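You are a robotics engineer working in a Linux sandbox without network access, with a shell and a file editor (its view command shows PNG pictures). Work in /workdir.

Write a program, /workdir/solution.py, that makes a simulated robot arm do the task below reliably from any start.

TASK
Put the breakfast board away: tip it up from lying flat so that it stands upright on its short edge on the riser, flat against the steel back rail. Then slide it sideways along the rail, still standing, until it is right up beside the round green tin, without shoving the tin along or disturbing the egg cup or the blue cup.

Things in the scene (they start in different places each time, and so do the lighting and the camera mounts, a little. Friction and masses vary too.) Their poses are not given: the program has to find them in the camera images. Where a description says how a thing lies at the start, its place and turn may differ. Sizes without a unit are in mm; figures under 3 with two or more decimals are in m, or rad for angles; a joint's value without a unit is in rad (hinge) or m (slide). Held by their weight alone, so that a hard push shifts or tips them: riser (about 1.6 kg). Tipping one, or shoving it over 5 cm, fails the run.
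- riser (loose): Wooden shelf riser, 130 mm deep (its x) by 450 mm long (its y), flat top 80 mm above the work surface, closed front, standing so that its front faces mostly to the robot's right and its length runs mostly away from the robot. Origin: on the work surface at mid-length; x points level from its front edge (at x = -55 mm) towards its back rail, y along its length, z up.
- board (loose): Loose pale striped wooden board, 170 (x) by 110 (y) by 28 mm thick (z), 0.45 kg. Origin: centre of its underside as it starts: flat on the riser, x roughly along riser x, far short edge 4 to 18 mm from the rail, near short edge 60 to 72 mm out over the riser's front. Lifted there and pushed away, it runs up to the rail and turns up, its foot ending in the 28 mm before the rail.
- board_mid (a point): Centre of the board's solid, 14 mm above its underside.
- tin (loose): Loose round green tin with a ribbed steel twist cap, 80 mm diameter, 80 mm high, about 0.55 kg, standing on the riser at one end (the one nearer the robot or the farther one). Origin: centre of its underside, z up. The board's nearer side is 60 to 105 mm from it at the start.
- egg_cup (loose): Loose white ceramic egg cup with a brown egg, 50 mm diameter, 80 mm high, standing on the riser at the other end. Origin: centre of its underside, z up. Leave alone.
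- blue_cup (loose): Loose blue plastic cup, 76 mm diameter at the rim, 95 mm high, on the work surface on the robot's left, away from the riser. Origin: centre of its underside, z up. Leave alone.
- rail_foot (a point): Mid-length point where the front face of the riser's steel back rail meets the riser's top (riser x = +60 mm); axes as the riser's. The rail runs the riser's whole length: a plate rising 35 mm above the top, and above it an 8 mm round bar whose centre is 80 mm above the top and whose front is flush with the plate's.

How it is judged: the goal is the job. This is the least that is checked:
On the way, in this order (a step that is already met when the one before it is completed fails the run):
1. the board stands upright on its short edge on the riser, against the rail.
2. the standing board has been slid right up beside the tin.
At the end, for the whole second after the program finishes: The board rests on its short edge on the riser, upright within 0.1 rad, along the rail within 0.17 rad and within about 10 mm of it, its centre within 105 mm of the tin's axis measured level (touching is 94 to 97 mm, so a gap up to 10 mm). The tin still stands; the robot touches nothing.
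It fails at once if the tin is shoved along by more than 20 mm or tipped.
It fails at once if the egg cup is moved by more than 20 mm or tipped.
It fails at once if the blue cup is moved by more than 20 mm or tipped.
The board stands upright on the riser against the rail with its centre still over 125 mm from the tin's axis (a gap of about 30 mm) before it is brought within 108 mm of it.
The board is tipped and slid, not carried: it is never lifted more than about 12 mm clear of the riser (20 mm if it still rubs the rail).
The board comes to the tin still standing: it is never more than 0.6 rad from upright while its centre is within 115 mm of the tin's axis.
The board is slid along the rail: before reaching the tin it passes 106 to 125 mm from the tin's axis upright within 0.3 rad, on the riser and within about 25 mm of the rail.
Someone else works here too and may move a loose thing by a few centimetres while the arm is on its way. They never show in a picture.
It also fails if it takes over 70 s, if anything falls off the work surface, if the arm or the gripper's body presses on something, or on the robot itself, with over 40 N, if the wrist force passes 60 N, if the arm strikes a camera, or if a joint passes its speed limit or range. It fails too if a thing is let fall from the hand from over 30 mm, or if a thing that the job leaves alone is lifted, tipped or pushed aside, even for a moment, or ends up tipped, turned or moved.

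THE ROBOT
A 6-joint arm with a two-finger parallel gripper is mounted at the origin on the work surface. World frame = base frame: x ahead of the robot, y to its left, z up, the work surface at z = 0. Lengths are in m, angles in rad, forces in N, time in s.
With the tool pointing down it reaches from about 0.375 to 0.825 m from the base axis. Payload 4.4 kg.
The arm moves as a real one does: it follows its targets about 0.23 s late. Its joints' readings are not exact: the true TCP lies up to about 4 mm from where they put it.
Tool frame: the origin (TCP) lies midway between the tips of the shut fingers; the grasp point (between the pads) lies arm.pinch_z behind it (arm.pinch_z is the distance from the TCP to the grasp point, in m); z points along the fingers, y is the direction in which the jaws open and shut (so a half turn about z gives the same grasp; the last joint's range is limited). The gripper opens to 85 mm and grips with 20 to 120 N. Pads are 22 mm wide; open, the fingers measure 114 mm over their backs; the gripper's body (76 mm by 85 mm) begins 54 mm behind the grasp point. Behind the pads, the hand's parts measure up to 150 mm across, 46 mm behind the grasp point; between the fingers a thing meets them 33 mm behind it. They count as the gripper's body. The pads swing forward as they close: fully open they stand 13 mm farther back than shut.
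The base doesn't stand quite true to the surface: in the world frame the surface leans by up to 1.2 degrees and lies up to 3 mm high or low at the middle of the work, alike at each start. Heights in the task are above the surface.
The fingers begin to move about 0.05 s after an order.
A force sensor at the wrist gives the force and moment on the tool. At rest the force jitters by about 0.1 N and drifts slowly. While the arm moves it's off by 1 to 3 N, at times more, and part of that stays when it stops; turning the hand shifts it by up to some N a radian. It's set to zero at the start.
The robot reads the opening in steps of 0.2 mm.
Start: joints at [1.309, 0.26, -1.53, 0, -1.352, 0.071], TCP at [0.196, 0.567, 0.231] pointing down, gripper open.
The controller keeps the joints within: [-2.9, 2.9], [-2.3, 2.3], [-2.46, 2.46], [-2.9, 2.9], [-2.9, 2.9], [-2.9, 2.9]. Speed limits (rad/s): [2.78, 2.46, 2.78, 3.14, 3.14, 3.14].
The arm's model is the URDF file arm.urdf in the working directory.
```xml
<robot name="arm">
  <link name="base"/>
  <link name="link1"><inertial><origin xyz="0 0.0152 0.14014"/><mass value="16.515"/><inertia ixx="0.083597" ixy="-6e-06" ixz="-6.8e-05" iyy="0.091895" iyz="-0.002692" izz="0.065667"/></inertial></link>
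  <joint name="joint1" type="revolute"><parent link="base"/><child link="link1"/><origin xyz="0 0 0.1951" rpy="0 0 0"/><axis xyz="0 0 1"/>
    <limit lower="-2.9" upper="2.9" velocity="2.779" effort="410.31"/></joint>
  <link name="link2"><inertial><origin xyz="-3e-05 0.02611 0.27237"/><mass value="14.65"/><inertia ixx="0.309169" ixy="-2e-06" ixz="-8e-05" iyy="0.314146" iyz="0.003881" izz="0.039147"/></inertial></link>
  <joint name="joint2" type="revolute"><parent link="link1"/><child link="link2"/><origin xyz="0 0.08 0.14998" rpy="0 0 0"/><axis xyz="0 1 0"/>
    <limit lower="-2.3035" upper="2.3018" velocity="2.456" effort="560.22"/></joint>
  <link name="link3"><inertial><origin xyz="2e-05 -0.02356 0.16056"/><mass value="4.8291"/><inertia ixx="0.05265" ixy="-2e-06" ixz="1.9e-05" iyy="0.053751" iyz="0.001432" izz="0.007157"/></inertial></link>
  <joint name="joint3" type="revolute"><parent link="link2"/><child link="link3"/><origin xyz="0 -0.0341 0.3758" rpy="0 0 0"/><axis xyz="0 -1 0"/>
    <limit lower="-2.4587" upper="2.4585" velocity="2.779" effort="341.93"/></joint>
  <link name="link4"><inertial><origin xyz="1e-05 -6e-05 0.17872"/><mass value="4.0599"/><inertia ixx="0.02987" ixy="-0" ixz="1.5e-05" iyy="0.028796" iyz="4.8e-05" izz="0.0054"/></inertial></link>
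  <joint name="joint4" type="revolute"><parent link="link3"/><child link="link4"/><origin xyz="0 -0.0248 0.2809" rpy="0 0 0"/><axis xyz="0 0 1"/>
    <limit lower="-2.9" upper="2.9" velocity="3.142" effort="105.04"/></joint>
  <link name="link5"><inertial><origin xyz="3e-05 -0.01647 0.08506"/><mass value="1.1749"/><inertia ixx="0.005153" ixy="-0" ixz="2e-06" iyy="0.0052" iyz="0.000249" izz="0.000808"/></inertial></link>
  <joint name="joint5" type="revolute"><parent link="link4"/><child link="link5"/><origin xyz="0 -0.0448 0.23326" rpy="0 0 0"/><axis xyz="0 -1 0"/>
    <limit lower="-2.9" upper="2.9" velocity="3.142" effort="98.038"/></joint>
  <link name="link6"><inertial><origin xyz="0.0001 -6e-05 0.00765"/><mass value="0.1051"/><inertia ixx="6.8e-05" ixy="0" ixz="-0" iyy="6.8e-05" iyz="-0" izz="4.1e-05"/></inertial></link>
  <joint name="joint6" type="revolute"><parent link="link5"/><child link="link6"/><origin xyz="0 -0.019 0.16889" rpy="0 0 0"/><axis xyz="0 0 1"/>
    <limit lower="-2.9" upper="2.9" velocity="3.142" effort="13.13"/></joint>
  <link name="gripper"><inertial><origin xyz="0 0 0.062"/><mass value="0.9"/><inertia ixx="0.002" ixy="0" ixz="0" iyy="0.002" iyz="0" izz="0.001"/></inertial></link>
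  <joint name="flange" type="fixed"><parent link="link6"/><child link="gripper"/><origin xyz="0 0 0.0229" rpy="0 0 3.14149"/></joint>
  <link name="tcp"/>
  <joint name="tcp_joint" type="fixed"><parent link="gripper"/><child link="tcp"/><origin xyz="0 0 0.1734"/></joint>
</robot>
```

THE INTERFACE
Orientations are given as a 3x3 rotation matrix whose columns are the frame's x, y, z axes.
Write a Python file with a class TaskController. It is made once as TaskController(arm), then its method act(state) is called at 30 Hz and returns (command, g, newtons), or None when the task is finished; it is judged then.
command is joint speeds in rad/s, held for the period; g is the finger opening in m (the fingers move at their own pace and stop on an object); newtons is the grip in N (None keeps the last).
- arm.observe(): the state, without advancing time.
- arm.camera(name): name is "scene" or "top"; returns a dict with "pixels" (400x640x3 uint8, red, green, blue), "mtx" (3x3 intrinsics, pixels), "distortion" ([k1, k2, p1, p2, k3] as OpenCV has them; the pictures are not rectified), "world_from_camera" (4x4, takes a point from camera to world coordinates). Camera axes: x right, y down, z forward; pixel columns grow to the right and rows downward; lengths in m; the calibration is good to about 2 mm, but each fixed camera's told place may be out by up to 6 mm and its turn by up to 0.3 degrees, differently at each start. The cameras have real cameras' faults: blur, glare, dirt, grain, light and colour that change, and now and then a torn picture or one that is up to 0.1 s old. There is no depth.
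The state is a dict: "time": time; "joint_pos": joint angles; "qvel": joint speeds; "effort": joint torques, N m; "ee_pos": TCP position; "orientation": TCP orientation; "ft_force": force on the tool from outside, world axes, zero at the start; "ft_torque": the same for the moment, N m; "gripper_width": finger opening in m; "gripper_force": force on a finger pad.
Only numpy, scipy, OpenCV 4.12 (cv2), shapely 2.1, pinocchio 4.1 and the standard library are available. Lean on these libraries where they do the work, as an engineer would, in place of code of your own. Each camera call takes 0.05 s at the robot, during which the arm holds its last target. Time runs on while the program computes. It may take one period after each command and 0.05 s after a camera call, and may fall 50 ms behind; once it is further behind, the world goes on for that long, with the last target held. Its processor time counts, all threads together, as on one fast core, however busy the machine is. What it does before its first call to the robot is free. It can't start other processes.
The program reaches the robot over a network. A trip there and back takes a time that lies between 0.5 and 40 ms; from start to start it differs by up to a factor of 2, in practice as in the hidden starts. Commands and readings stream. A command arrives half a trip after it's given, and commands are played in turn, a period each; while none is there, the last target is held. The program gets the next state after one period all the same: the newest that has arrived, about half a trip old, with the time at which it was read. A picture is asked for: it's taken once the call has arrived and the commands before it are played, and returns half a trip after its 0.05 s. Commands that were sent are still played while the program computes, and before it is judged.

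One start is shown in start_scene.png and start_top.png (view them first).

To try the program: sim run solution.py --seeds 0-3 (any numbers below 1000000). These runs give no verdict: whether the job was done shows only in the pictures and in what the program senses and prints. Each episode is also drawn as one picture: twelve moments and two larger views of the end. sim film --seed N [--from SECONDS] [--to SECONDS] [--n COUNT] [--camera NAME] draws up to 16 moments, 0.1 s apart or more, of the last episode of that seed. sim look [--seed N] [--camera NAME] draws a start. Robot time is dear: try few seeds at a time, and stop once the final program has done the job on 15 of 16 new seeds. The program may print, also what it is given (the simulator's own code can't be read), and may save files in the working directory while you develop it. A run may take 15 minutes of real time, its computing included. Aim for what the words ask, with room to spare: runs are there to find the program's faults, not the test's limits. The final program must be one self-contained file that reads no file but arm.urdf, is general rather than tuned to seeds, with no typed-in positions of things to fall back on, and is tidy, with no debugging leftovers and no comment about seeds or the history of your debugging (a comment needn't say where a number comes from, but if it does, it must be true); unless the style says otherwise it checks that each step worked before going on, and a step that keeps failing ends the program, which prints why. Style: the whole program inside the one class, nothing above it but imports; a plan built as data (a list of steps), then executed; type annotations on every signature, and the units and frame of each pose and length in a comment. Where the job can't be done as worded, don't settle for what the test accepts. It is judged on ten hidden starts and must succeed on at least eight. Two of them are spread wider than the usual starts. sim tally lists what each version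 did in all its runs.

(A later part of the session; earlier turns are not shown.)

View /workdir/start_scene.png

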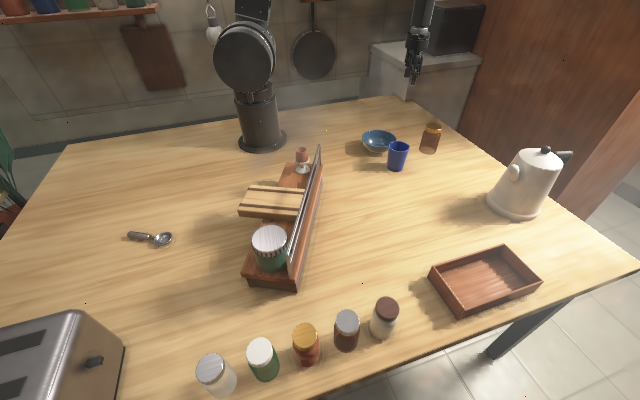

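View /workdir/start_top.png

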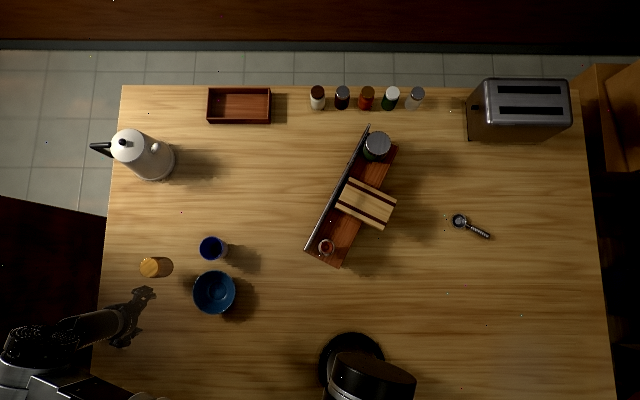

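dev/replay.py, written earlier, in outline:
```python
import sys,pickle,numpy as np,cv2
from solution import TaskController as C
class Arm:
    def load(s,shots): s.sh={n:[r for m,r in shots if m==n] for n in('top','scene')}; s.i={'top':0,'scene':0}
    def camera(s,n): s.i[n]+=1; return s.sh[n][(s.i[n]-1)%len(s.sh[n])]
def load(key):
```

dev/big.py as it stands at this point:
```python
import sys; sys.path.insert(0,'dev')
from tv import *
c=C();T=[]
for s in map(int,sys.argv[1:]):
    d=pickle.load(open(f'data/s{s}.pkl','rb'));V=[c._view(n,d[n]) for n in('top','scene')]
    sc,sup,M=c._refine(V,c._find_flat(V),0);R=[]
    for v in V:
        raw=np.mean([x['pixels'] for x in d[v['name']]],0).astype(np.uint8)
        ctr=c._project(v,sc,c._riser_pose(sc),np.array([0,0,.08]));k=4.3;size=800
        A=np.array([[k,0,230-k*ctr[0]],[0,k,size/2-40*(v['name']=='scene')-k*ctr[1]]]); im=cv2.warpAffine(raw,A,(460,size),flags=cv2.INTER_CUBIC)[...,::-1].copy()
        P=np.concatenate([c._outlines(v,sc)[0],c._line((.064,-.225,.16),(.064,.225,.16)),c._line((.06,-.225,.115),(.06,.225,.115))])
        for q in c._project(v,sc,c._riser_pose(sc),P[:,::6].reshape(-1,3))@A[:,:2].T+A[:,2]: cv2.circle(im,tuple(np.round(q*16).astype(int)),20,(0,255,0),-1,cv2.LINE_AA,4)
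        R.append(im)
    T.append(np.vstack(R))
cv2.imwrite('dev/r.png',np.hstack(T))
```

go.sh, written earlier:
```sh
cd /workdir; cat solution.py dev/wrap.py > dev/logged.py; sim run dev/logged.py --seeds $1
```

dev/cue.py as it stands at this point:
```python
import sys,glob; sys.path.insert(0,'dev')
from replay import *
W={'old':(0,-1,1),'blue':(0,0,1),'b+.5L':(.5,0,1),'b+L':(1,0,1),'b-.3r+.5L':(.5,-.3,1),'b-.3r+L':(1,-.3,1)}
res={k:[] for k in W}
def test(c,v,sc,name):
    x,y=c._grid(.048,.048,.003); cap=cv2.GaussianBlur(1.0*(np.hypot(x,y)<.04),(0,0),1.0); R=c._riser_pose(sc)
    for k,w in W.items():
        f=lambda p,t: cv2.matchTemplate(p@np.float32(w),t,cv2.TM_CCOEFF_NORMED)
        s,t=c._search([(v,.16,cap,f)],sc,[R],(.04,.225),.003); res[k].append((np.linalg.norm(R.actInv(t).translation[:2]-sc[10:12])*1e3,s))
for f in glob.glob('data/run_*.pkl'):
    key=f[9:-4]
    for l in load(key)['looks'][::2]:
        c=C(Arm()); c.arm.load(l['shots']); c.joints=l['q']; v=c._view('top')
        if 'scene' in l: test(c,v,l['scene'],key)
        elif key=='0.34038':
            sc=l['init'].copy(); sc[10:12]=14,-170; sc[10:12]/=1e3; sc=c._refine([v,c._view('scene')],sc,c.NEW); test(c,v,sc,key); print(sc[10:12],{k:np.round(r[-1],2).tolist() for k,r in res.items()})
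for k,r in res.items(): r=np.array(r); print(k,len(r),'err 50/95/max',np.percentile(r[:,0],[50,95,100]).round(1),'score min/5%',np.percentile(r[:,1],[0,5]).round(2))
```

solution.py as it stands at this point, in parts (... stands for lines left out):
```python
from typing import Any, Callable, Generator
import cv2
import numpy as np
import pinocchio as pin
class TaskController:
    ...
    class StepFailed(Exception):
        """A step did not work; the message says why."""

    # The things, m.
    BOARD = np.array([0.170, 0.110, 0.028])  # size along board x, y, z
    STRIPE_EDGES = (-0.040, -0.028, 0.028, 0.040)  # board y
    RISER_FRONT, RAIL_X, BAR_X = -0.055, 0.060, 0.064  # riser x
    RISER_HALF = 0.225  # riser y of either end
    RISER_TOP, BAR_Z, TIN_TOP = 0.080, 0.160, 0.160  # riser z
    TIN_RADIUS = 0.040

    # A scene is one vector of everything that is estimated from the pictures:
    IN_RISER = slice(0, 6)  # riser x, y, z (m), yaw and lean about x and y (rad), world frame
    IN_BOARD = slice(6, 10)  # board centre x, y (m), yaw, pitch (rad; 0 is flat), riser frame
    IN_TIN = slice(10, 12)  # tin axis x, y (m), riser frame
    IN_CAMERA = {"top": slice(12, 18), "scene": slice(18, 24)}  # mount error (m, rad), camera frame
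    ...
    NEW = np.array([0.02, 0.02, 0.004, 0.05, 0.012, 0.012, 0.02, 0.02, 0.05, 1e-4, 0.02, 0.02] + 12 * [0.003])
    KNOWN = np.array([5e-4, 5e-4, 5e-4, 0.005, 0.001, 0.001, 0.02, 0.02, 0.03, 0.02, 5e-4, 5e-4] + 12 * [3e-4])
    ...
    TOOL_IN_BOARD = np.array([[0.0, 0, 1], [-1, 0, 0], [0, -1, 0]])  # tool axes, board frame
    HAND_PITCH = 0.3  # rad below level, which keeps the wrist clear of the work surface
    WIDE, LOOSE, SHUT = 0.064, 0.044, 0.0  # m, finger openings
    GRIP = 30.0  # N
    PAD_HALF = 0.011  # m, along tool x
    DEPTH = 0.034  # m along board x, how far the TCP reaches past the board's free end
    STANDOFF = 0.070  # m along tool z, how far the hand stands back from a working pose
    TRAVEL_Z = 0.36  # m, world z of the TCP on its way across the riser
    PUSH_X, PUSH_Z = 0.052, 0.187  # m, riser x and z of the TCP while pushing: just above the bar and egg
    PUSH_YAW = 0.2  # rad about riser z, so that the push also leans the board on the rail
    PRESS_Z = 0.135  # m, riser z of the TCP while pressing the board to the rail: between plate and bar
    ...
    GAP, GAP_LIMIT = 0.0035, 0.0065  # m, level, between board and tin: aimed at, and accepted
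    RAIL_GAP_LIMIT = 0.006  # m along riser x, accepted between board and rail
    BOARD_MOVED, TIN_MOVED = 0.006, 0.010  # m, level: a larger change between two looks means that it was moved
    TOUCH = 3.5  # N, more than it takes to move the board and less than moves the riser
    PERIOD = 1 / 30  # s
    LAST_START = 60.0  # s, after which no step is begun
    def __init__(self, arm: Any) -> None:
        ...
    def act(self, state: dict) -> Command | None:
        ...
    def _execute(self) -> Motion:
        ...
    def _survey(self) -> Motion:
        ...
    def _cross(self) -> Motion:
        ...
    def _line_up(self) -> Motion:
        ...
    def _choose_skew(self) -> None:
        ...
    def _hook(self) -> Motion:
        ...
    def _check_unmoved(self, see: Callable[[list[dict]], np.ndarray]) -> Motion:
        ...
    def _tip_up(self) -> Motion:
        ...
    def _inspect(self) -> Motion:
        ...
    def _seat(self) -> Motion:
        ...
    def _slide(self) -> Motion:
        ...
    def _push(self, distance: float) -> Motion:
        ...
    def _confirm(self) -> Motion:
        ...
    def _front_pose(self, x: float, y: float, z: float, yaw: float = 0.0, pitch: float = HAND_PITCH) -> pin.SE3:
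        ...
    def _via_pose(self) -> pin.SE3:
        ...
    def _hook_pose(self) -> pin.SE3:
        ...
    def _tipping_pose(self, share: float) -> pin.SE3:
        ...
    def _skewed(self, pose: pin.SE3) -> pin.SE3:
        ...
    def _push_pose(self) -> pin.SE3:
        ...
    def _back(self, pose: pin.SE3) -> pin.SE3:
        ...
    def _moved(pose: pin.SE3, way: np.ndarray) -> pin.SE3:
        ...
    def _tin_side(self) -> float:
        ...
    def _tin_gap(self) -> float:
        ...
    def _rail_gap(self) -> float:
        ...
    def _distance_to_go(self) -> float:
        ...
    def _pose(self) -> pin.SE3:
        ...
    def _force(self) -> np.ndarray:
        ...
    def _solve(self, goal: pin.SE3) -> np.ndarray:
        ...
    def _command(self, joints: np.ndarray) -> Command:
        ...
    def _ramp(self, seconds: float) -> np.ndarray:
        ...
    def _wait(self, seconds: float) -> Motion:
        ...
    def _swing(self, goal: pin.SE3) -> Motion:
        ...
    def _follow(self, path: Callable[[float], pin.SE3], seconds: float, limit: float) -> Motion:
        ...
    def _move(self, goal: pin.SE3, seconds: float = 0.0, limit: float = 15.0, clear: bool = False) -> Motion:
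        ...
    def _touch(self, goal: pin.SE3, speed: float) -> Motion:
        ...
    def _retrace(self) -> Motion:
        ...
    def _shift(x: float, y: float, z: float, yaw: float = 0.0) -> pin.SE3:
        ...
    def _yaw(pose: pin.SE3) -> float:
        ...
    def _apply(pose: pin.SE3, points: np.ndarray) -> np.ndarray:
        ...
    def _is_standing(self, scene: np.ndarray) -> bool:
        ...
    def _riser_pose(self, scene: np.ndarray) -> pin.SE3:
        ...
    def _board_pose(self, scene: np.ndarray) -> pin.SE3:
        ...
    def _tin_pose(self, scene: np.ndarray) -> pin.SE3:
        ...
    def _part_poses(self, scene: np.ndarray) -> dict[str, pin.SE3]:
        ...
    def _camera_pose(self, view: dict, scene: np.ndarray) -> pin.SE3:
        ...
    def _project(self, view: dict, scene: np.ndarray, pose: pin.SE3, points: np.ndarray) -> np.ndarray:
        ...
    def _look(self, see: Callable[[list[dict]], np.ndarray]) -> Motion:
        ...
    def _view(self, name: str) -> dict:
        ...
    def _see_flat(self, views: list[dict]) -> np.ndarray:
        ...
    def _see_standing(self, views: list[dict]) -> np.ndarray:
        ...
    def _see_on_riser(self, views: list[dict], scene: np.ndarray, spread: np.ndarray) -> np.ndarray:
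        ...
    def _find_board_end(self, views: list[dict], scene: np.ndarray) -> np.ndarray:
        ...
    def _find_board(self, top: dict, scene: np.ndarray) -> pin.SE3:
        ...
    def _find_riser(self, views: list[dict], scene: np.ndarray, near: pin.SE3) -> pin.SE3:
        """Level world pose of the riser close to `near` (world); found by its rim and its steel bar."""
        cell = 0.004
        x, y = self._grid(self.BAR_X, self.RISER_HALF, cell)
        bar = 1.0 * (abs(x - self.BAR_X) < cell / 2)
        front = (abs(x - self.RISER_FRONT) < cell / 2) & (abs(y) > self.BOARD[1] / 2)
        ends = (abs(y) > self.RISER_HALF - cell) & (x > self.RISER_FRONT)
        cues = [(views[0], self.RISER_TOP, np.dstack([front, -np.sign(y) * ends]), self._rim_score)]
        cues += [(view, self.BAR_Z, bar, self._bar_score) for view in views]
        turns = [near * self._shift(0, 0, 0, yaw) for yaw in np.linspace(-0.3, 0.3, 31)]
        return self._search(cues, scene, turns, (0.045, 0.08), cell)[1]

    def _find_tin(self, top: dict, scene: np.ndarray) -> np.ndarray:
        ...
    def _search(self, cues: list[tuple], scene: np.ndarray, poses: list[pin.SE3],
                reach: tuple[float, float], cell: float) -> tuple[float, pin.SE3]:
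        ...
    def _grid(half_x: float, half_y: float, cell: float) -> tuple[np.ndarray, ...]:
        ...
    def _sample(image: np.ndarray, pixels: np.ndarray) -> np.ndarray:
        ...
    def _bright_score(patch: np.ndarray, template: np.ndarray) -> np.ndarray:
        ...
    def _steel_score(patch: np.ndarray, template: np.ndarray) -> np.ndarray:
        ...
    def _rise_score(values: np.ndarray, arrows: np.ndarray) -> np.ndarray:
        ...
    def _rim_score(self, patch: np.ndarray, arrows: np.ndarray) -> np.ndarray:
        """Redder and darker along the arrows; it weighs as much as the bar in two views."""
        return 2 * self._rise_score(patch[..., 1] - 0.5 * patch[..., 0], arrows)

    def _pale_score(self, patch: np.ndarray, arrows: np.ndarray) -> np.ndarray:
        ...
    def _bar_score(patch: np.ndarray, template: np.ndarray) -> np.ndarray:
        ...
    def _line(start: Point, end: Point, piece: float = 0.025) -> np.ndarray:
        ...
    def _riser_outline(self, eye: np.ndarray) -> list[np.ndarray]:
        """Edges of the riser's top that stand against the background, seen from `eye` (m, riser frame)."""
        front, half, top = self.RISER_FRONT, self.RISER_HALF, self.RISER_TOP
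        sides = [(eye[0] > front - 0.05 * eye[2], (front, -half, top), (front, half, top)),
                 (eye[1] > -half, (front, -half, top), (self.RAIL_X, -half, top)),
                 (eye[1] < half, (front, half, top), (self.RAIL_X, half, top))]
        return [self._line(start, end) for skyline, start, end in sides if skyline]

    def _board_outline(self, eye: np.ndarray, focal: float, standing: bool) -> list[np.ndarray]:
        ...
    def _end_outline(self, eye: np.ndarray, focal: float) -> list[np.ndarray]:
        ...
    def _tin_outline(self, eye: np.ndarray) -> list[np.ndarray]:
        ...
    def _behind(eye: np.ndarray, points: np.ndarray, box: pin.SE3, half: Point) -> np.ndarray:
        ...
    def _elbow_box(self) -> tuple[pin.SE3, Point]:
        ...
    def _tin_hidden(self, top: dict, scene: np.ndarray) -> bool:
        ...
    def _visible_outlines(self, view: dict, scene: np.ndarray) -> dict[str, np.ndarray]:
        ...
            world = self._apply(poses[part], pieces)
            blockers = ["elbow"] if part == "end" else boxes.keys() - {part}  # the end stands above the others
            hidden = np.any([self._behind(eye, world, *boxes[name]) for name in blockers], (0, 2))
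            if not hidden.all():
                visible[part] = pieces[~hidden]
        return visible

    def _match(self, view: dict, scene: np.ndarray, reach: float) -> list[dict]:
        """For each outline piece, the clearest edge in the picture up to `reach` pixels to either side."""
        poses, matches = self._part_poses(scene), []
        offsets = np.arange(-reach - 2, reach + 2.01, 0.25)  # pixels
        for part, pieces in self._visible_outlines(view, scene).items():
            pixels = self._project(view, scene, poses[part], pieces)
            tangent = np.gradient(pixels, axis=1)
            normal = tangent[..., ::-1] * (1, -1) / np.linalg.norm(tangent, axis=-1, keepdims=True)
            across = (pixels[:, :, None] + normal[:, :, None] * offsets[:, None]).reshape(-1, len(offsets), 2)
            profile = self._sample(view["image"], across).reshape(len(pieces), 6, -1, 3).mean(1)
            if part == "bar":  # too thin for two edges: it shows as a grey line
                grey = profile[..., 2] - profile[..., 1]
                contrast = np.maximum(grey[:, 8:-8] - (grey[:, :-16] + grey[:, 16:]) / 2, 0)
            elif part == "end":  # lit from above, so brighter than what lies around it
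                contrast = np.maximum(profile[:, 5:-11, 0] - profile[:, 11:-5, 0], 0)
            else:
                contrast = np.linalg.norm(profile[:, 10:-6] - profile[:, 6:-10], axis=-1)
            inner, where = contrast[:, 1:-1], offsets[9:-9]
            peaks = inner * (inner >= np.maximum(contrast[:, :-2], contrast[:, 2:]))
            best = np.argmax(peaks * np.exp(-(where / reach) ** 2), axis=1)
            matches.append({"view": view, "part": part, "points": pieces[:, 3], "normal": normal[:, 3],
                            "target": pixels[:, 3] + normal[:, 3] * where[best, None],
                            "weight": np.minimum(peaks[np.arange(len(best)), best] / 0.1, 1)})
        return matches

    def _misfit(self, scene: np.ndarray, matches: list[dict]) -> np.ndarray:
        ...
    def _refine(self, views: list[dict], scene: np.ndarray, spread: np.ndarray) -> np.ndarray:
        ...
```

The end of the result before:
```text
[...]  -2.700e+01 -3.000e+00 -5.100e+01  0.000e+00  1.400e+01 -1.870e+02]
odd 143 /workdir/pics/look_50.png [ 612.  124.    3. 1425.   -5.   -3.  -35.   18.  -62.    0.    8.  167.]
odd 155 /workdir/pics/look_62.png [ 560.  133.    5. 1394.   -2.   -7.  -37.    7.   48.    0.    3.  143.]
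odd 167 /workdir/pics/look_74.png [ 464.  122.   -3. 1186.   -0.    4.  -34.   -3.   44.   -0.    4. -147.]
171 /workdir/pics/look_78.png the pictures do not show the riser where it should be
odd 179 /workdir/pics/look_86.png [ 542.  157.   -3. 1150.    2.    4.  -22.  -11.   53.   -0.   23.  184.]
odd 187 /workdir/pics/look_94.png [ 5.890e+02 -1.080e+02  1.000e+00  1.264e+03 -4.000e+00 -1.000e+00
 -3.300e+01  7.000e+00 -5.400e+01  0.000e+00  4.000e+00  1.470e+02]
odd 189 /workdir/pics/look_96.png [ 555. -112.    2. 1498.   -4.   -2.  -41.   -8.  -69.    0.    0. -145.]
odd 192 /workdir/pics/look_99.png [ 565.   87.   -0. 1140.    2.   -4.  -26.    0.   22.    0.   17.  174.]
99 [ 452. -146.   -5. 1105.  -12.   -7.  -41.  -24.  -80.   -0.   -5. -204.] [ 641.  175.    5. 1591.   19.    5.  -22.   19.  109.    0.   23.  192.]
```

```bash
cd /workdir; cat > dev/odd.py <<'E'
import sys; sys.path.insert(0,'dev')
from replay import *
D=[pickle.load(open(f'data/s{s}.pkl','rb')) for s in range(12)]
cam=dict(D[0]['top'][0]); M=np.mean([d['top'][0]['world_from_camera'] for d in D],0); u,_,v=np.linalg.svd(M[:3,:3]); M[:3,:3]=u@v; cam['world_from_camera']=M
T=[]
for n in(10,78,86,96):
    c=C(Arm()); c.joints=D[0]['state']['joint_pos']; sh=[('top',{**cam,'pixels':cv2.imread(f'pics/look_{n}.png')[...,::-1]})]; c.arm.load(sh); v=c._view('top')
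    ref=c._refine
    def r(V,s,k):
        try: return ref(V,s,k)
        except C.StepFailed: return s
    c._refine=r; T.append(draw(c,c._see_flat([v]),sh,'top',(460,700),3.6))
cv2.imwrite('dev/r.png',np.hstack(T))
E
python3 dev/odd.py
```

View /workdir/dev/r.png

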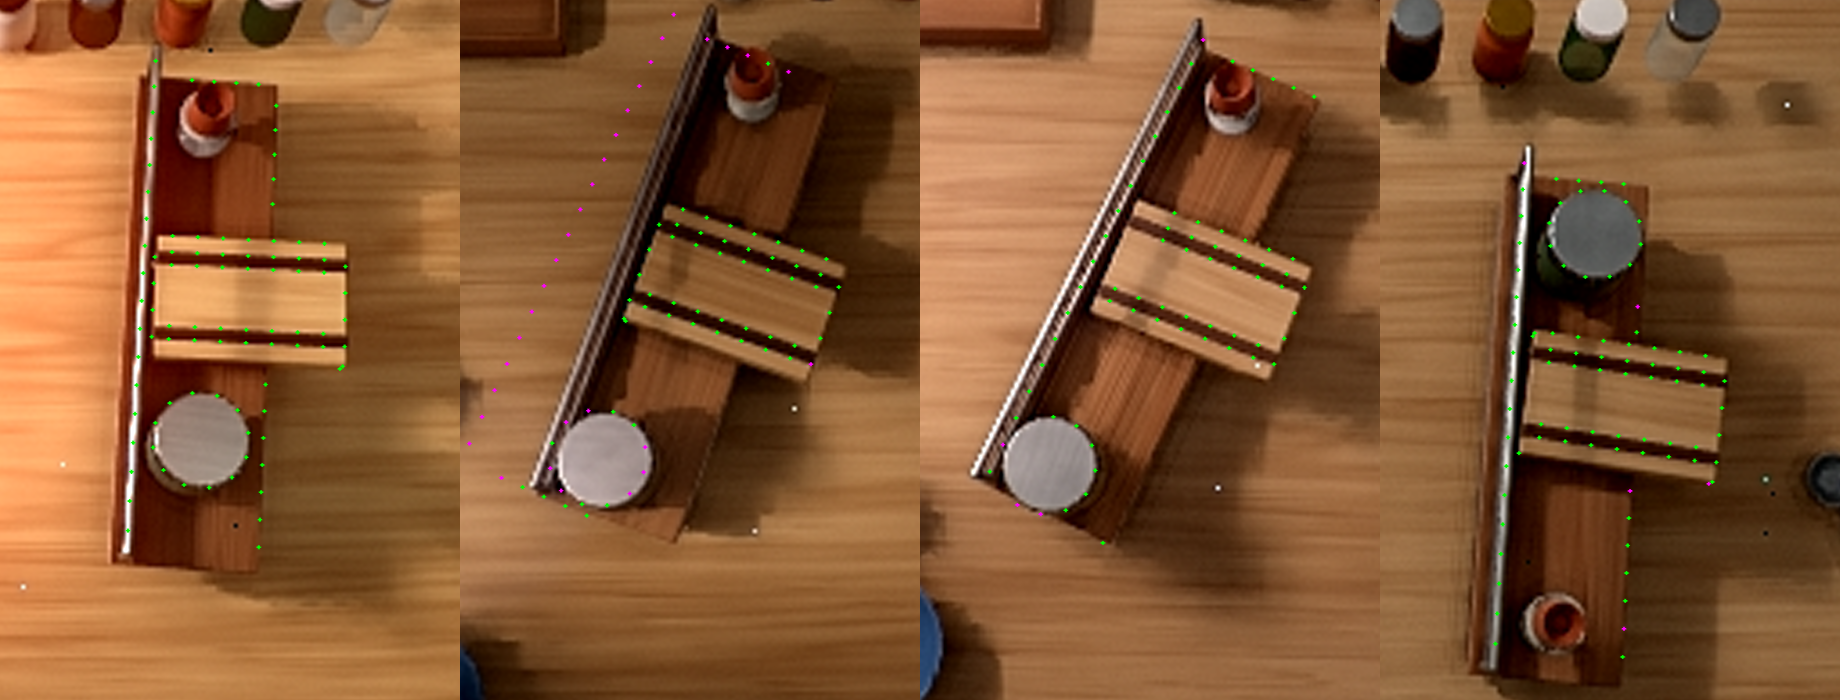

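```bash
cd /workdir; for s in 171 179 103 300; do bash dev/go.sh $s > dev/o$s.txt & done; wait; cat dev/o171.txt dev/o179.txt dev/o103.txt dev/o300.txt | sed 's/peaks (.*limit)//'
```

```text
seed 171: ran (58.21 s, 0.64 s of it while the program computed)
  : {'wrist_N': 6.55, 'joint_speed': 0.37}
  printed:
    t0.4 [566, 146, 0, 1221, 5, -6, -22, 0, 0, 0, 28, 179] skew 0.0
    t7.1 [566, 146, 0, 1220, 4, -6, -23, 0, 0, 0, 27, 179] skew 0.0
    t9.4 [566, 146, 0, 1220, 4, -6, -22, 0, -1, -2, 27, 179] skew 0.0
    t23.4 [566, 146, -1, 1221, 5, -6, 57, 3, 10, 1558, 27, 179] skew 0.0
    t35.1 [566, 146, -1, 1220, 5, -6, 57, 3, 13, 1555, 27, 179] skew 0.0
    Could not stand it against the rail: it is 10 mm off the rail.
    t45.8 [566, 146, -1, 1220, 5, -6, 57, 3, 12, 1556, 27, 179] skew 0.0
    Could not stand it against the rail: it is 10 mm off the rail.
    t56.4 [566, 146, -1, 1219, 5, -6, 57, 3, 13, 1555, 27, 179] skew 0.0
    Could not stand it against the rail: it is 10 mm off the rail.
    Giving up: no tries are left to stand it against the rail.
    log 0.31771
seed 171 drawn, picture: /workdir/pics/film_56_171.png
1 run
seed 179: ran (40.63 s, 0.74 s of it while the program computed)
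  : {'wrist_N': 3.35, 'joint_speed': 0.36}
  printed:
    t0.4 [561, 157, -2, 1156, 7, -6, -34, -12, 51, 0, 22, 183] skew 0.0
    t7.0 [562, 156, -1, 1156, 6, -8, -31, -11, 51, 0, 13, 183] skew 0.0
    t9.4 [562, 156, -1, 1156, 6, -8, -34, -12, 53, -5, 13, 182] skew 0.0
    t23.5 [562, 156, -1, 1156, 6, -8, 46, -5, -13, 1560, 13, 182] skew 0.0
    t26.8 [562, 156, -1, 1155, 6, -8, 46, -7, -13, 1556, 13, 182] skew 0.0
    t29.6 [562, 156, -1, 1154, 6, -8, 47, 33, -29, 1557, 13, 182] skew 0.0
    t32.0 [562, 156, -1, 1155, 6, -8, 48, 63, -18, 1550, 13, 182] skew 0.0
      look failed the pictures do not show the board where it should be 
    t34.0 [563, 161, -2, 1154, 8, -4, 45, 84, -6, 1571, 10, 184] skew 0.0
    t36.0 [563, 161, -2, 1154, 8, -4, 45, 92, 0, 1565, 10, 184] skew 0.0
    t38.7 [563, 161, -2, 1154, 8, -4, 45, 91, 1, 1563, 10, 184] skew 0.0
    Done: the board stands 4.5 mm from the tin and 2.0 mm from the rail.
    log 0.34092
seed 179 drawn, picture: /workdir/pics/film_57_179.png
1 run
seed 103: ran (37.18 s, 0.5 s of it while the program computed)
  : {'wrist_N': 4.45, 'joint_speed': 0.38}
  printed:
    t0.4 [582, -56, -5, 1486, 10, -8, -33, -13, 27, 0, 9, 120] skew 0.0
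    t7.3 [582, -56, -5, 1485, 10, -8, -33, -13, 29, 0, 8, 119] skew 0.0
    t9.7 [582, -56, -5, 1485, 10, -8, -33, -13, 27, -3, 8, 119] skew 0.0
    t23.6 [582, -56, -5, 1485, 10, -8, 45, -12, 0, 1568, 8, 119] skew 0.0
    t26.8 [582, -56, -5, 1485, 10, -8, 45, -12, 7, 1570, 8, 119] skew 0.0
    t28.9 [582, -56, -5, 1485, 10, -8, 45, 5, 0, 1567, 8, 119] skew 0.0
    t30.9 [582, -56, -5, 1486, 10, -9, 45, 23, -1, 1569, 8, 119] skew 0.0
    t32.5 [582, -56, -5, 1485, 10, -8, 45, 29, -5, 1566, 8, 119] skew 0.0
    t35.3 [582, -56, -5, 1485, 10, -8, 45, 29, -3, 1568, 8, 119] skew 0.0
    Done: the board stands 2.6 mm from the tin and 1.5 mm from the rail.
    log 0.33140
seed 103 drawn, picture: /workdir/pics/film_55_103.png
1 run
seed 300: ran (42.37 s, 0.67 s of it while the program computed)
  : {'wrist_N': 3.29, 'joint_speed': 0.38}
  printed:
    t0.4 [572, -65, -4, 1213, 17, 1, -34, 15, 30, 0, 18, -169] skew 0.0
    t7.5 [569, -64, -4, 1213, 18, 1, -34, 11, 30, 0, 18, -172] skew 0.0
    t9.9 [569, -64, -4, 1213, 18, 1, -34, 11, 26, 2, 18, -172] skew 0.0
    t23.8 [569, -64, -4, 1212, 18, 1, 46, 15, -1, 1578, 18, -172] skew 0.0
    t27.1 [569, -64, -4, 1212, 18, 1, 45, 15, 1, 1575, 18, -172] skew 0.0
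    t29.9 [569, -64, -4, 1212, 18, 1, 46, -17, -2, 1573, 18, -172] skew 0.0
    t32.3 [569, -64, -4, 1213, 18, 1, 46, -47, -6, 1571, 18, -172] skew 0.0
    t34.4 [569, -64, -4, 1213, 18, 1, 45, -67, -2, 1579, 18, -172] skew 0.0
    t36.0 [569, -64, -4, 1213, 18, 1, 45, -71, -3, 1576, 18, -172] skew 0.0
    t37.7 [569, -64, -4, 1214, 19, 1, 45, -76, 2, 1581, 18, -172] skew 0.0
    t40.4 [569, -64, -4, 1213, 19, 1, 45, -76, 3, 1586, 18, -172] skew 0.0
    Done: the board stands 3.2 mm from the tin and 0.2 mm from the rail.
    log 0.34038
seed 300 drawn, picture: /workdir/pics/film_58_300.png
1 run
```

```bash
cd /workdir; cat > dev/big.py <<'E'
import sys; sys.path.insert(0,'dev')
from replay import *
T=[]
for a in sys.argv[1:]:
    key,i=a.split(':'); l=load(key)['looks'][int(i)]; c=C(Arm()); c.arm.load(l['shots']); c.joints=l['q']; V=[c._view(n) for n in('top','scene')]
    ref=c._refine; c._refine=lambda V,s,k:(print('coarse',np.round(s[:12]*1e3)),ref(V,s,k))[1]
    sc=c._see_flat(V); print('fine',np.round(sc[:12]*1e3),[c._riser_pose(sc).actInv(v['world_from_camera'][:3,3]).round(2) for v in V])
    T+=[draw(c,sc,l['shots'],n,(460,800),4.2) for n in('top','scene')]
cv2.imwrite('dev/r.png',np.hstack(T))
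E
python3 dev/big.py 0.31771:0 0.34092:1
```

View /workdir/dev/r.png

```text
coarse [ 5.66e+02  1.48e+02  0.00e+00  1.24e+03  0.00e+00  0.00e+00 -2.80e+01
  1.00e+00 -2.00e+01  0.00e+00  2.70e+01  1.77e+02]
fine [ 566.  146.   -0. 1221.    5.   -6.  -22.    0.   -0.   -0.   28.  179.] [array([-0.14,  0.21,  1.22]), array([-0.03, -0.57,  0.62])]
coarse [ 559.  151.    0. 1165.    0.    0.  -28.  -13.   40.    0.   18.  180.]
fine [ 5.620e+02  1.560e+02 -1.000e+00  1.156e+03  6.000e+00 -8.000e+00
 -3.100e+01 -1.100e+01  5.100e+01 -0.000e+00  1.300e+01  1.830e+02] [array([-0.17,  0.16,  1.24]), array([ 0.01, -0.58,  0.62])]
```

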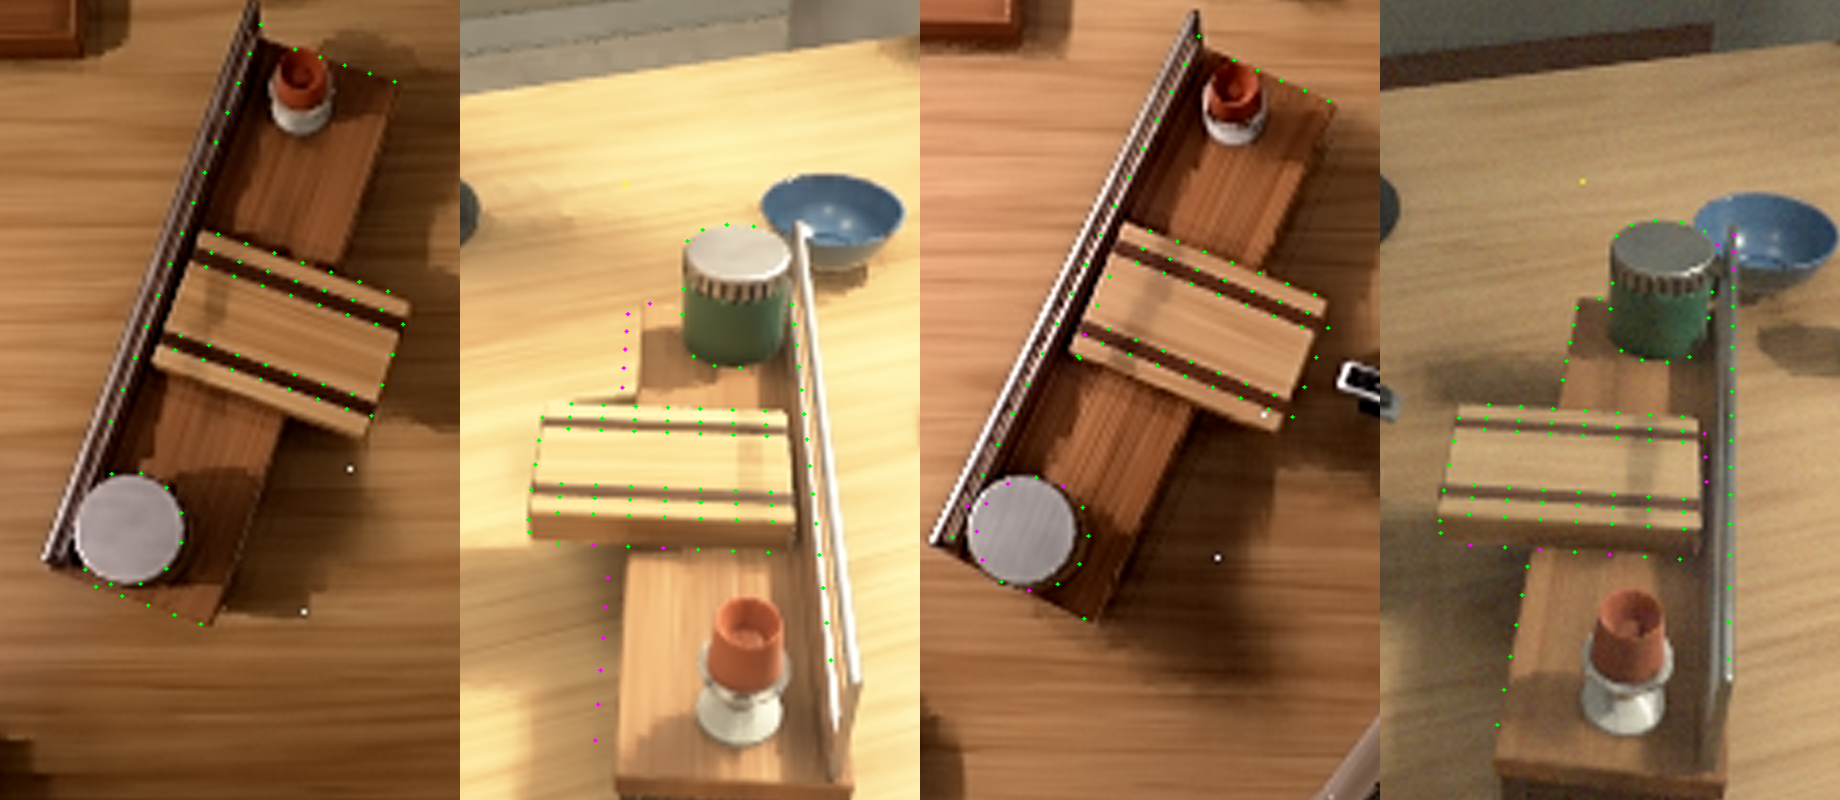

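```bash
cd /workdir; cp solution.py dev/prev.py; python3 - <<'E'
s=open('solution.py').read()
def rep(a,b):
    global s
    assert a in s,a
    s=s.replace(a,b)
rep("RISER_TOP, BAR_Z, TIN_TOP = 0.080, 0.160, 0.160  # riser z","RISER_TOP, PLATE_TOP, BAR_Z, TIN_TOP = 0.080, 0.115, 0.160, 0.160  # riser z")
rep("front - 0.05 * eye[2]","front - 0.14 * eye[2]")
rep("        cues += [(view, self.BAR_Z, bar, self._bar_score) for view in views]\n",
    "        cues += [(view, z, bar, self._bar_score) for view in views for z in (self.BAR_Z, self.PLATE_TOP)]\n")
rep("found by its rim and its steel bar.","found by its rim and its steel rail.")
rep('''it weighs as much as the bar in two views."""
        return 2 *''','''weighted to match the rail's several cues."""
        return 3 *''')
a=s.index("            across = (pixels[:, :, None]"); b=s.index('''            elif part == "end":''')
s=s[:a]+'''            profile = self._profile(view, pixels, normal, offsets)
            if part == "bar":  # the bar and the plate's top edge show as a pair of thin grey lines
                plate = self._project(view, scene, poses[part], pieces - (0.002, 0, self.BAR_Z - self.PLATE_TOP))
                grey = np.array([profile, self._profile(view, plate, normal, offsets)]) @ (0, -1, 1)
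                beside = grey.min(0)
                contrast = np.maximum(grey.mean(0)[:, 8:-8] - (beside[:, :-16] + beside[:, 16:]) / 2, 0)
'''+s[b:]
rep('''    def _match(self''','''    def _profile(self, view: dict, pixels: np.ndarray, normal: np.ndarray, offsets: np.ndarray) -> np.ndarray:
        """The picture across each piece at `offsets` (pixels) along its normal, averaged over the piece."""
        across = (pixels[:, :, None] + normal[:, :, None] * offsets[:, None]).reshape(-1, len(offsets), 2)
        return self._sample(view["image"], across).reshape(*pixels.shape[:2], -1, 3).mean(1)

    def _match(self''')
open('solution.py','w').write(s)
E
cat > dev/conv.py <<'E'
import sys,glob; sys.path.insert(0,'dev')
from replay import *
for f in sorted(glob.glob('data/run_*.pkl')):
    key=f[9:-4]; L=load(key)['looks']; row=[]
    for l in L[:2]:
        c=C(Arm()); c.arm.load(l['shots']); c.joints=l['q']; c.opening=.064; V=[c._view(n) for n in('top','scene')]; ref=c._refine; init=[]
        c._refine=lambda V,s,k:(init.append(s.copy()),ref(V,s,k))[1]
        try: sc=c._see_flat(V)
        except C.StepFailed as e: row.append(str(e)); continue
        r=[]
        for d in(-.007,.007):
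            s=init[0].copy(); s[:2]+=d*np.array([np.cos(s[3]),np.sin(s[3])]); s[[6,10]]-=d
            try: r.append('%5.1f'%(ref(V,s,c.NEW)[6]*1e3))
            except C.StepFailed: r.append('  rej')
        row.append('coarse %3.0f fine %5.1f (%s) yaw %4.0f lean %3.0f %3.0f cam %.1f'%(init[0][6]*1e3,sc[6]*1e3,' '.join(r),sc[3]*1e3,*sc[4:6]*1e3,abs(sc[12:]).max()*1e3))
    print(key,' | '.join(row))
E
python3 dev/conv.py; python3 dev/lay.py | grep -v '^ '
```

```text
0.30758 coarse -40 fine -37.5 (-37.7 -37.9) yaw 1200 lean   7   0 cam 1.2 | coarse -40 fine -36.9 (-36.9 -36.8) yaw 1199 lean   7  -1 cam 1.9
0.31069 coarse -36 fine -37.5 (-37.4 -37.5) yaw 1528 lean  16  -3 cam 2.0 | coarse -36 fine -37.3 (-37.3 -37.3) yaw 1528 lean  17  -4 cam 2.4
0.31173 coarse -36 fine -35.1 (-35.1 -34.9) yaw 1135 lean  15   4 cam 1.5 | coarse -36 fine -35.1 (-35.2 -35.1) yaw 1134 lean  15   3 cam 1.5
0.31505 coarse -36 fine -37.6 (-37.6 -37.5) yaw 1107 lean   2   1 cam 1.6 | coarse -36 fine -37.3 (-37.4 -37.5) yaw 1107 lean   5   0 cam 1.9
0.31771 the pictures do not show the riser where it should be | the pictures do not show the riser where it should be
0.32070 coarse -40 fine -37.3 (-37.1 -37.3) yaw 1227 lean  16  -3 cam 2.1 | coarse -40 fine -37.2 (-37.2 -37.3) yaw 1227 lean  17  -4 cam 1.9
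0.32103 coarse -36 fine -33.6 (-33.3 -33.7) yaw 1447 lean  22  -7 cam 3.1 | coarse -32 fine -32.7 (-32.6 -32.6) yaw 1448 lean  22  -7 cam 3.6
0.32208 coarse -36 fine -34.2 (-33.9 -34.2) yaw 1140 lean  17  -6 cam 2.1 | coarse -36 fine -34.3 (-34.3 -34.2) yaw 1140 lean  15  -6 cam 2.2
0.32485 coarse -32 fine -33.9 (-33.9 -33.9) yaw 1243 lean  11  -4 cam 1.8 | coarse -32 fine -33.5 (-33.2 -33.4) yaw 1242 lean  11  -7 cam 1.6
0.32832 coarse -36 fine -33.2 (-33.1 -33.3) yaw 1105 lean  10   5 cam 2.4 | coarse -36 fine -33.1 (-33.1 -33.2) yaw 1106 lean  12   4 cam 2.3
0.33140 coarse -32 fine -32.5 (-32.5 -32.4) yaw 1484 lean  13  -5 cam 4.8 | coarse -32 fine -32.8 (-32.7 -32.7) yaw 1484 lean  13  -6 cam 4.8
0.33511 coarse -40 fine -37.9 (-37.8 -37.9) yaw 1361 lean   6  -4 cam 1.5 | coarse -40 fine -37.6 (-37.6 -37.7) yaw 1361 lean   6  -6 cam 1.7
0.33869 coarse -32 fine -33.9 (-34.0 -34.0) yaw 1220 lean   7  -1 cam 1.8 | coarse -32 fine -34.7 (-34.2 -34.5) yaw 1220 lean   9  -2 cam 1.7
0.34038 coarse -32 fine -33.5 (-34.0 -33.8) yaw 1214 lean  10   2 cam 1.2 | coarse -32 fine -33.8 (-34.2 -34.1) yaw 1213 lean  12   2 cam 1.3
0.34092 coarse -36 fine -34.6 (-34.6 -34.6) yaw 1154 lean   6  -7 cam 2.2 | coarse -36 fine -34.8 (-34.9 -34.8) yaw 1153 lean   6  -7 cam 2.4
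0.34267 coarse -40 fine -34.0 (-34.0 -34.0) yaw 1452 lean   7  -6 cam 1.4 | coarse -36 fine -34.3 (-34.3 -34.3) yaw 1451 lean  10  -6 cam 1.3
0.34743 coarse -36 fine -34.8 (-34.6 -34.9) yaw 1163 lean  15  -5 cam 1.7 | coarse -36 fine -34.8 (-34.8 -35.0) yaw 1163 lean  16  -7 cam 1.7
0.34785 coarse -36 fine -32.6 (-32.6 -32.7) yaw 1271 lean   7   2 cam 1.0 | coarse -36 fine -33.0 (-32.9 -32.9) yaw 1270 lean   6  -1 cam 0.9
0.34787 coarse -32 fine -33.8 (-33.8 -33.7) yaw 1504 lean   8  -9 cam 1.7 | coarse -32 fine -33.6 (-33.7 -33.8) yaw 1504 lean   6  -5 cam 1.7
0.34963 coarse -32 fine -35.2 (-35.5 -35.5) yaw 1528 lean  13  -5 cam 1.8 | coarse -32 fine -35.1 (-35.2 -35.2) yaw 1527 lean  12  -5 cam 2.0
0.34997 coarse -32 fine -37.3 (-37.5 -37.5) yaw 1203 lean   4  -3 cam 2.8 | coarse -32 fine -37.4 (-37.3 -37.3) yaw 1203 lean   5  -2 cam 2.6
odd 103 /workdir/pics/look_10.png [ 6.170e+02 -4.900e+01  1.000e+00  1.509e+03 -2.000e+00 -2.000e+00
odd 123 /workdir/pics/look_30.png [ 593. -139.   -4. 1195.   13.   -3.  -36.    6.  -33.   -0.    8.  156.]
odd 125 /workdir/pics/look_32.png [ 574.  -90.   -0. 1217.    0.    0.  -38.   11.   49.    0.    4. -138.]
140 /workdir/pics/look_47.png the pictures do not show the riser where it should be
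odd 143 /workdir/pics/look_50.png [ 613.  125.    3. 1421.   -4.   -3.  -36.   18.  -56.    0.    7.  167.]
odd 155 /workdir/pics/look_62.png [ 5.620e+02  1.240e+02  1.000e+00  1.449e+03 -2.000e+00 -1.000e+00
odd 167 /workdir/pics/look_74.png [ 4.640e+02  1.210e+02 -2.000e+00  1.188e+03  1.000e+00  3.000e+00
odd 171 /workdir/pics/look_78.png [ 608.  207.    2. 1178.   -2.   -3.  -79.    0.   61.   -0.  -44.  183.]
odd 187 /workdir/pics/look_94.png [ 5.890e+02 -1.070e+02  1.000e+00  1.264e+03 -3.000e+00 -1.000e+00
odd 189 /workdir/pics/look_96.png [ 5.56e+02 -1.13e+02  1.00e+00  1.49e+03 -2.00e+00 -2.00e+00 -4.10e+01
192 /workdir/pics/look_99.png the pictures do not show the riser where it should be
98 [ 452. -146.   -5. 1101.  -11.   -5.  -79.  -24.  -79.   -0.  -44. -207.] [ 642.  207.    4. 1590.   14.    6.  -29.   19.   76.    0.   21.  190.]
```

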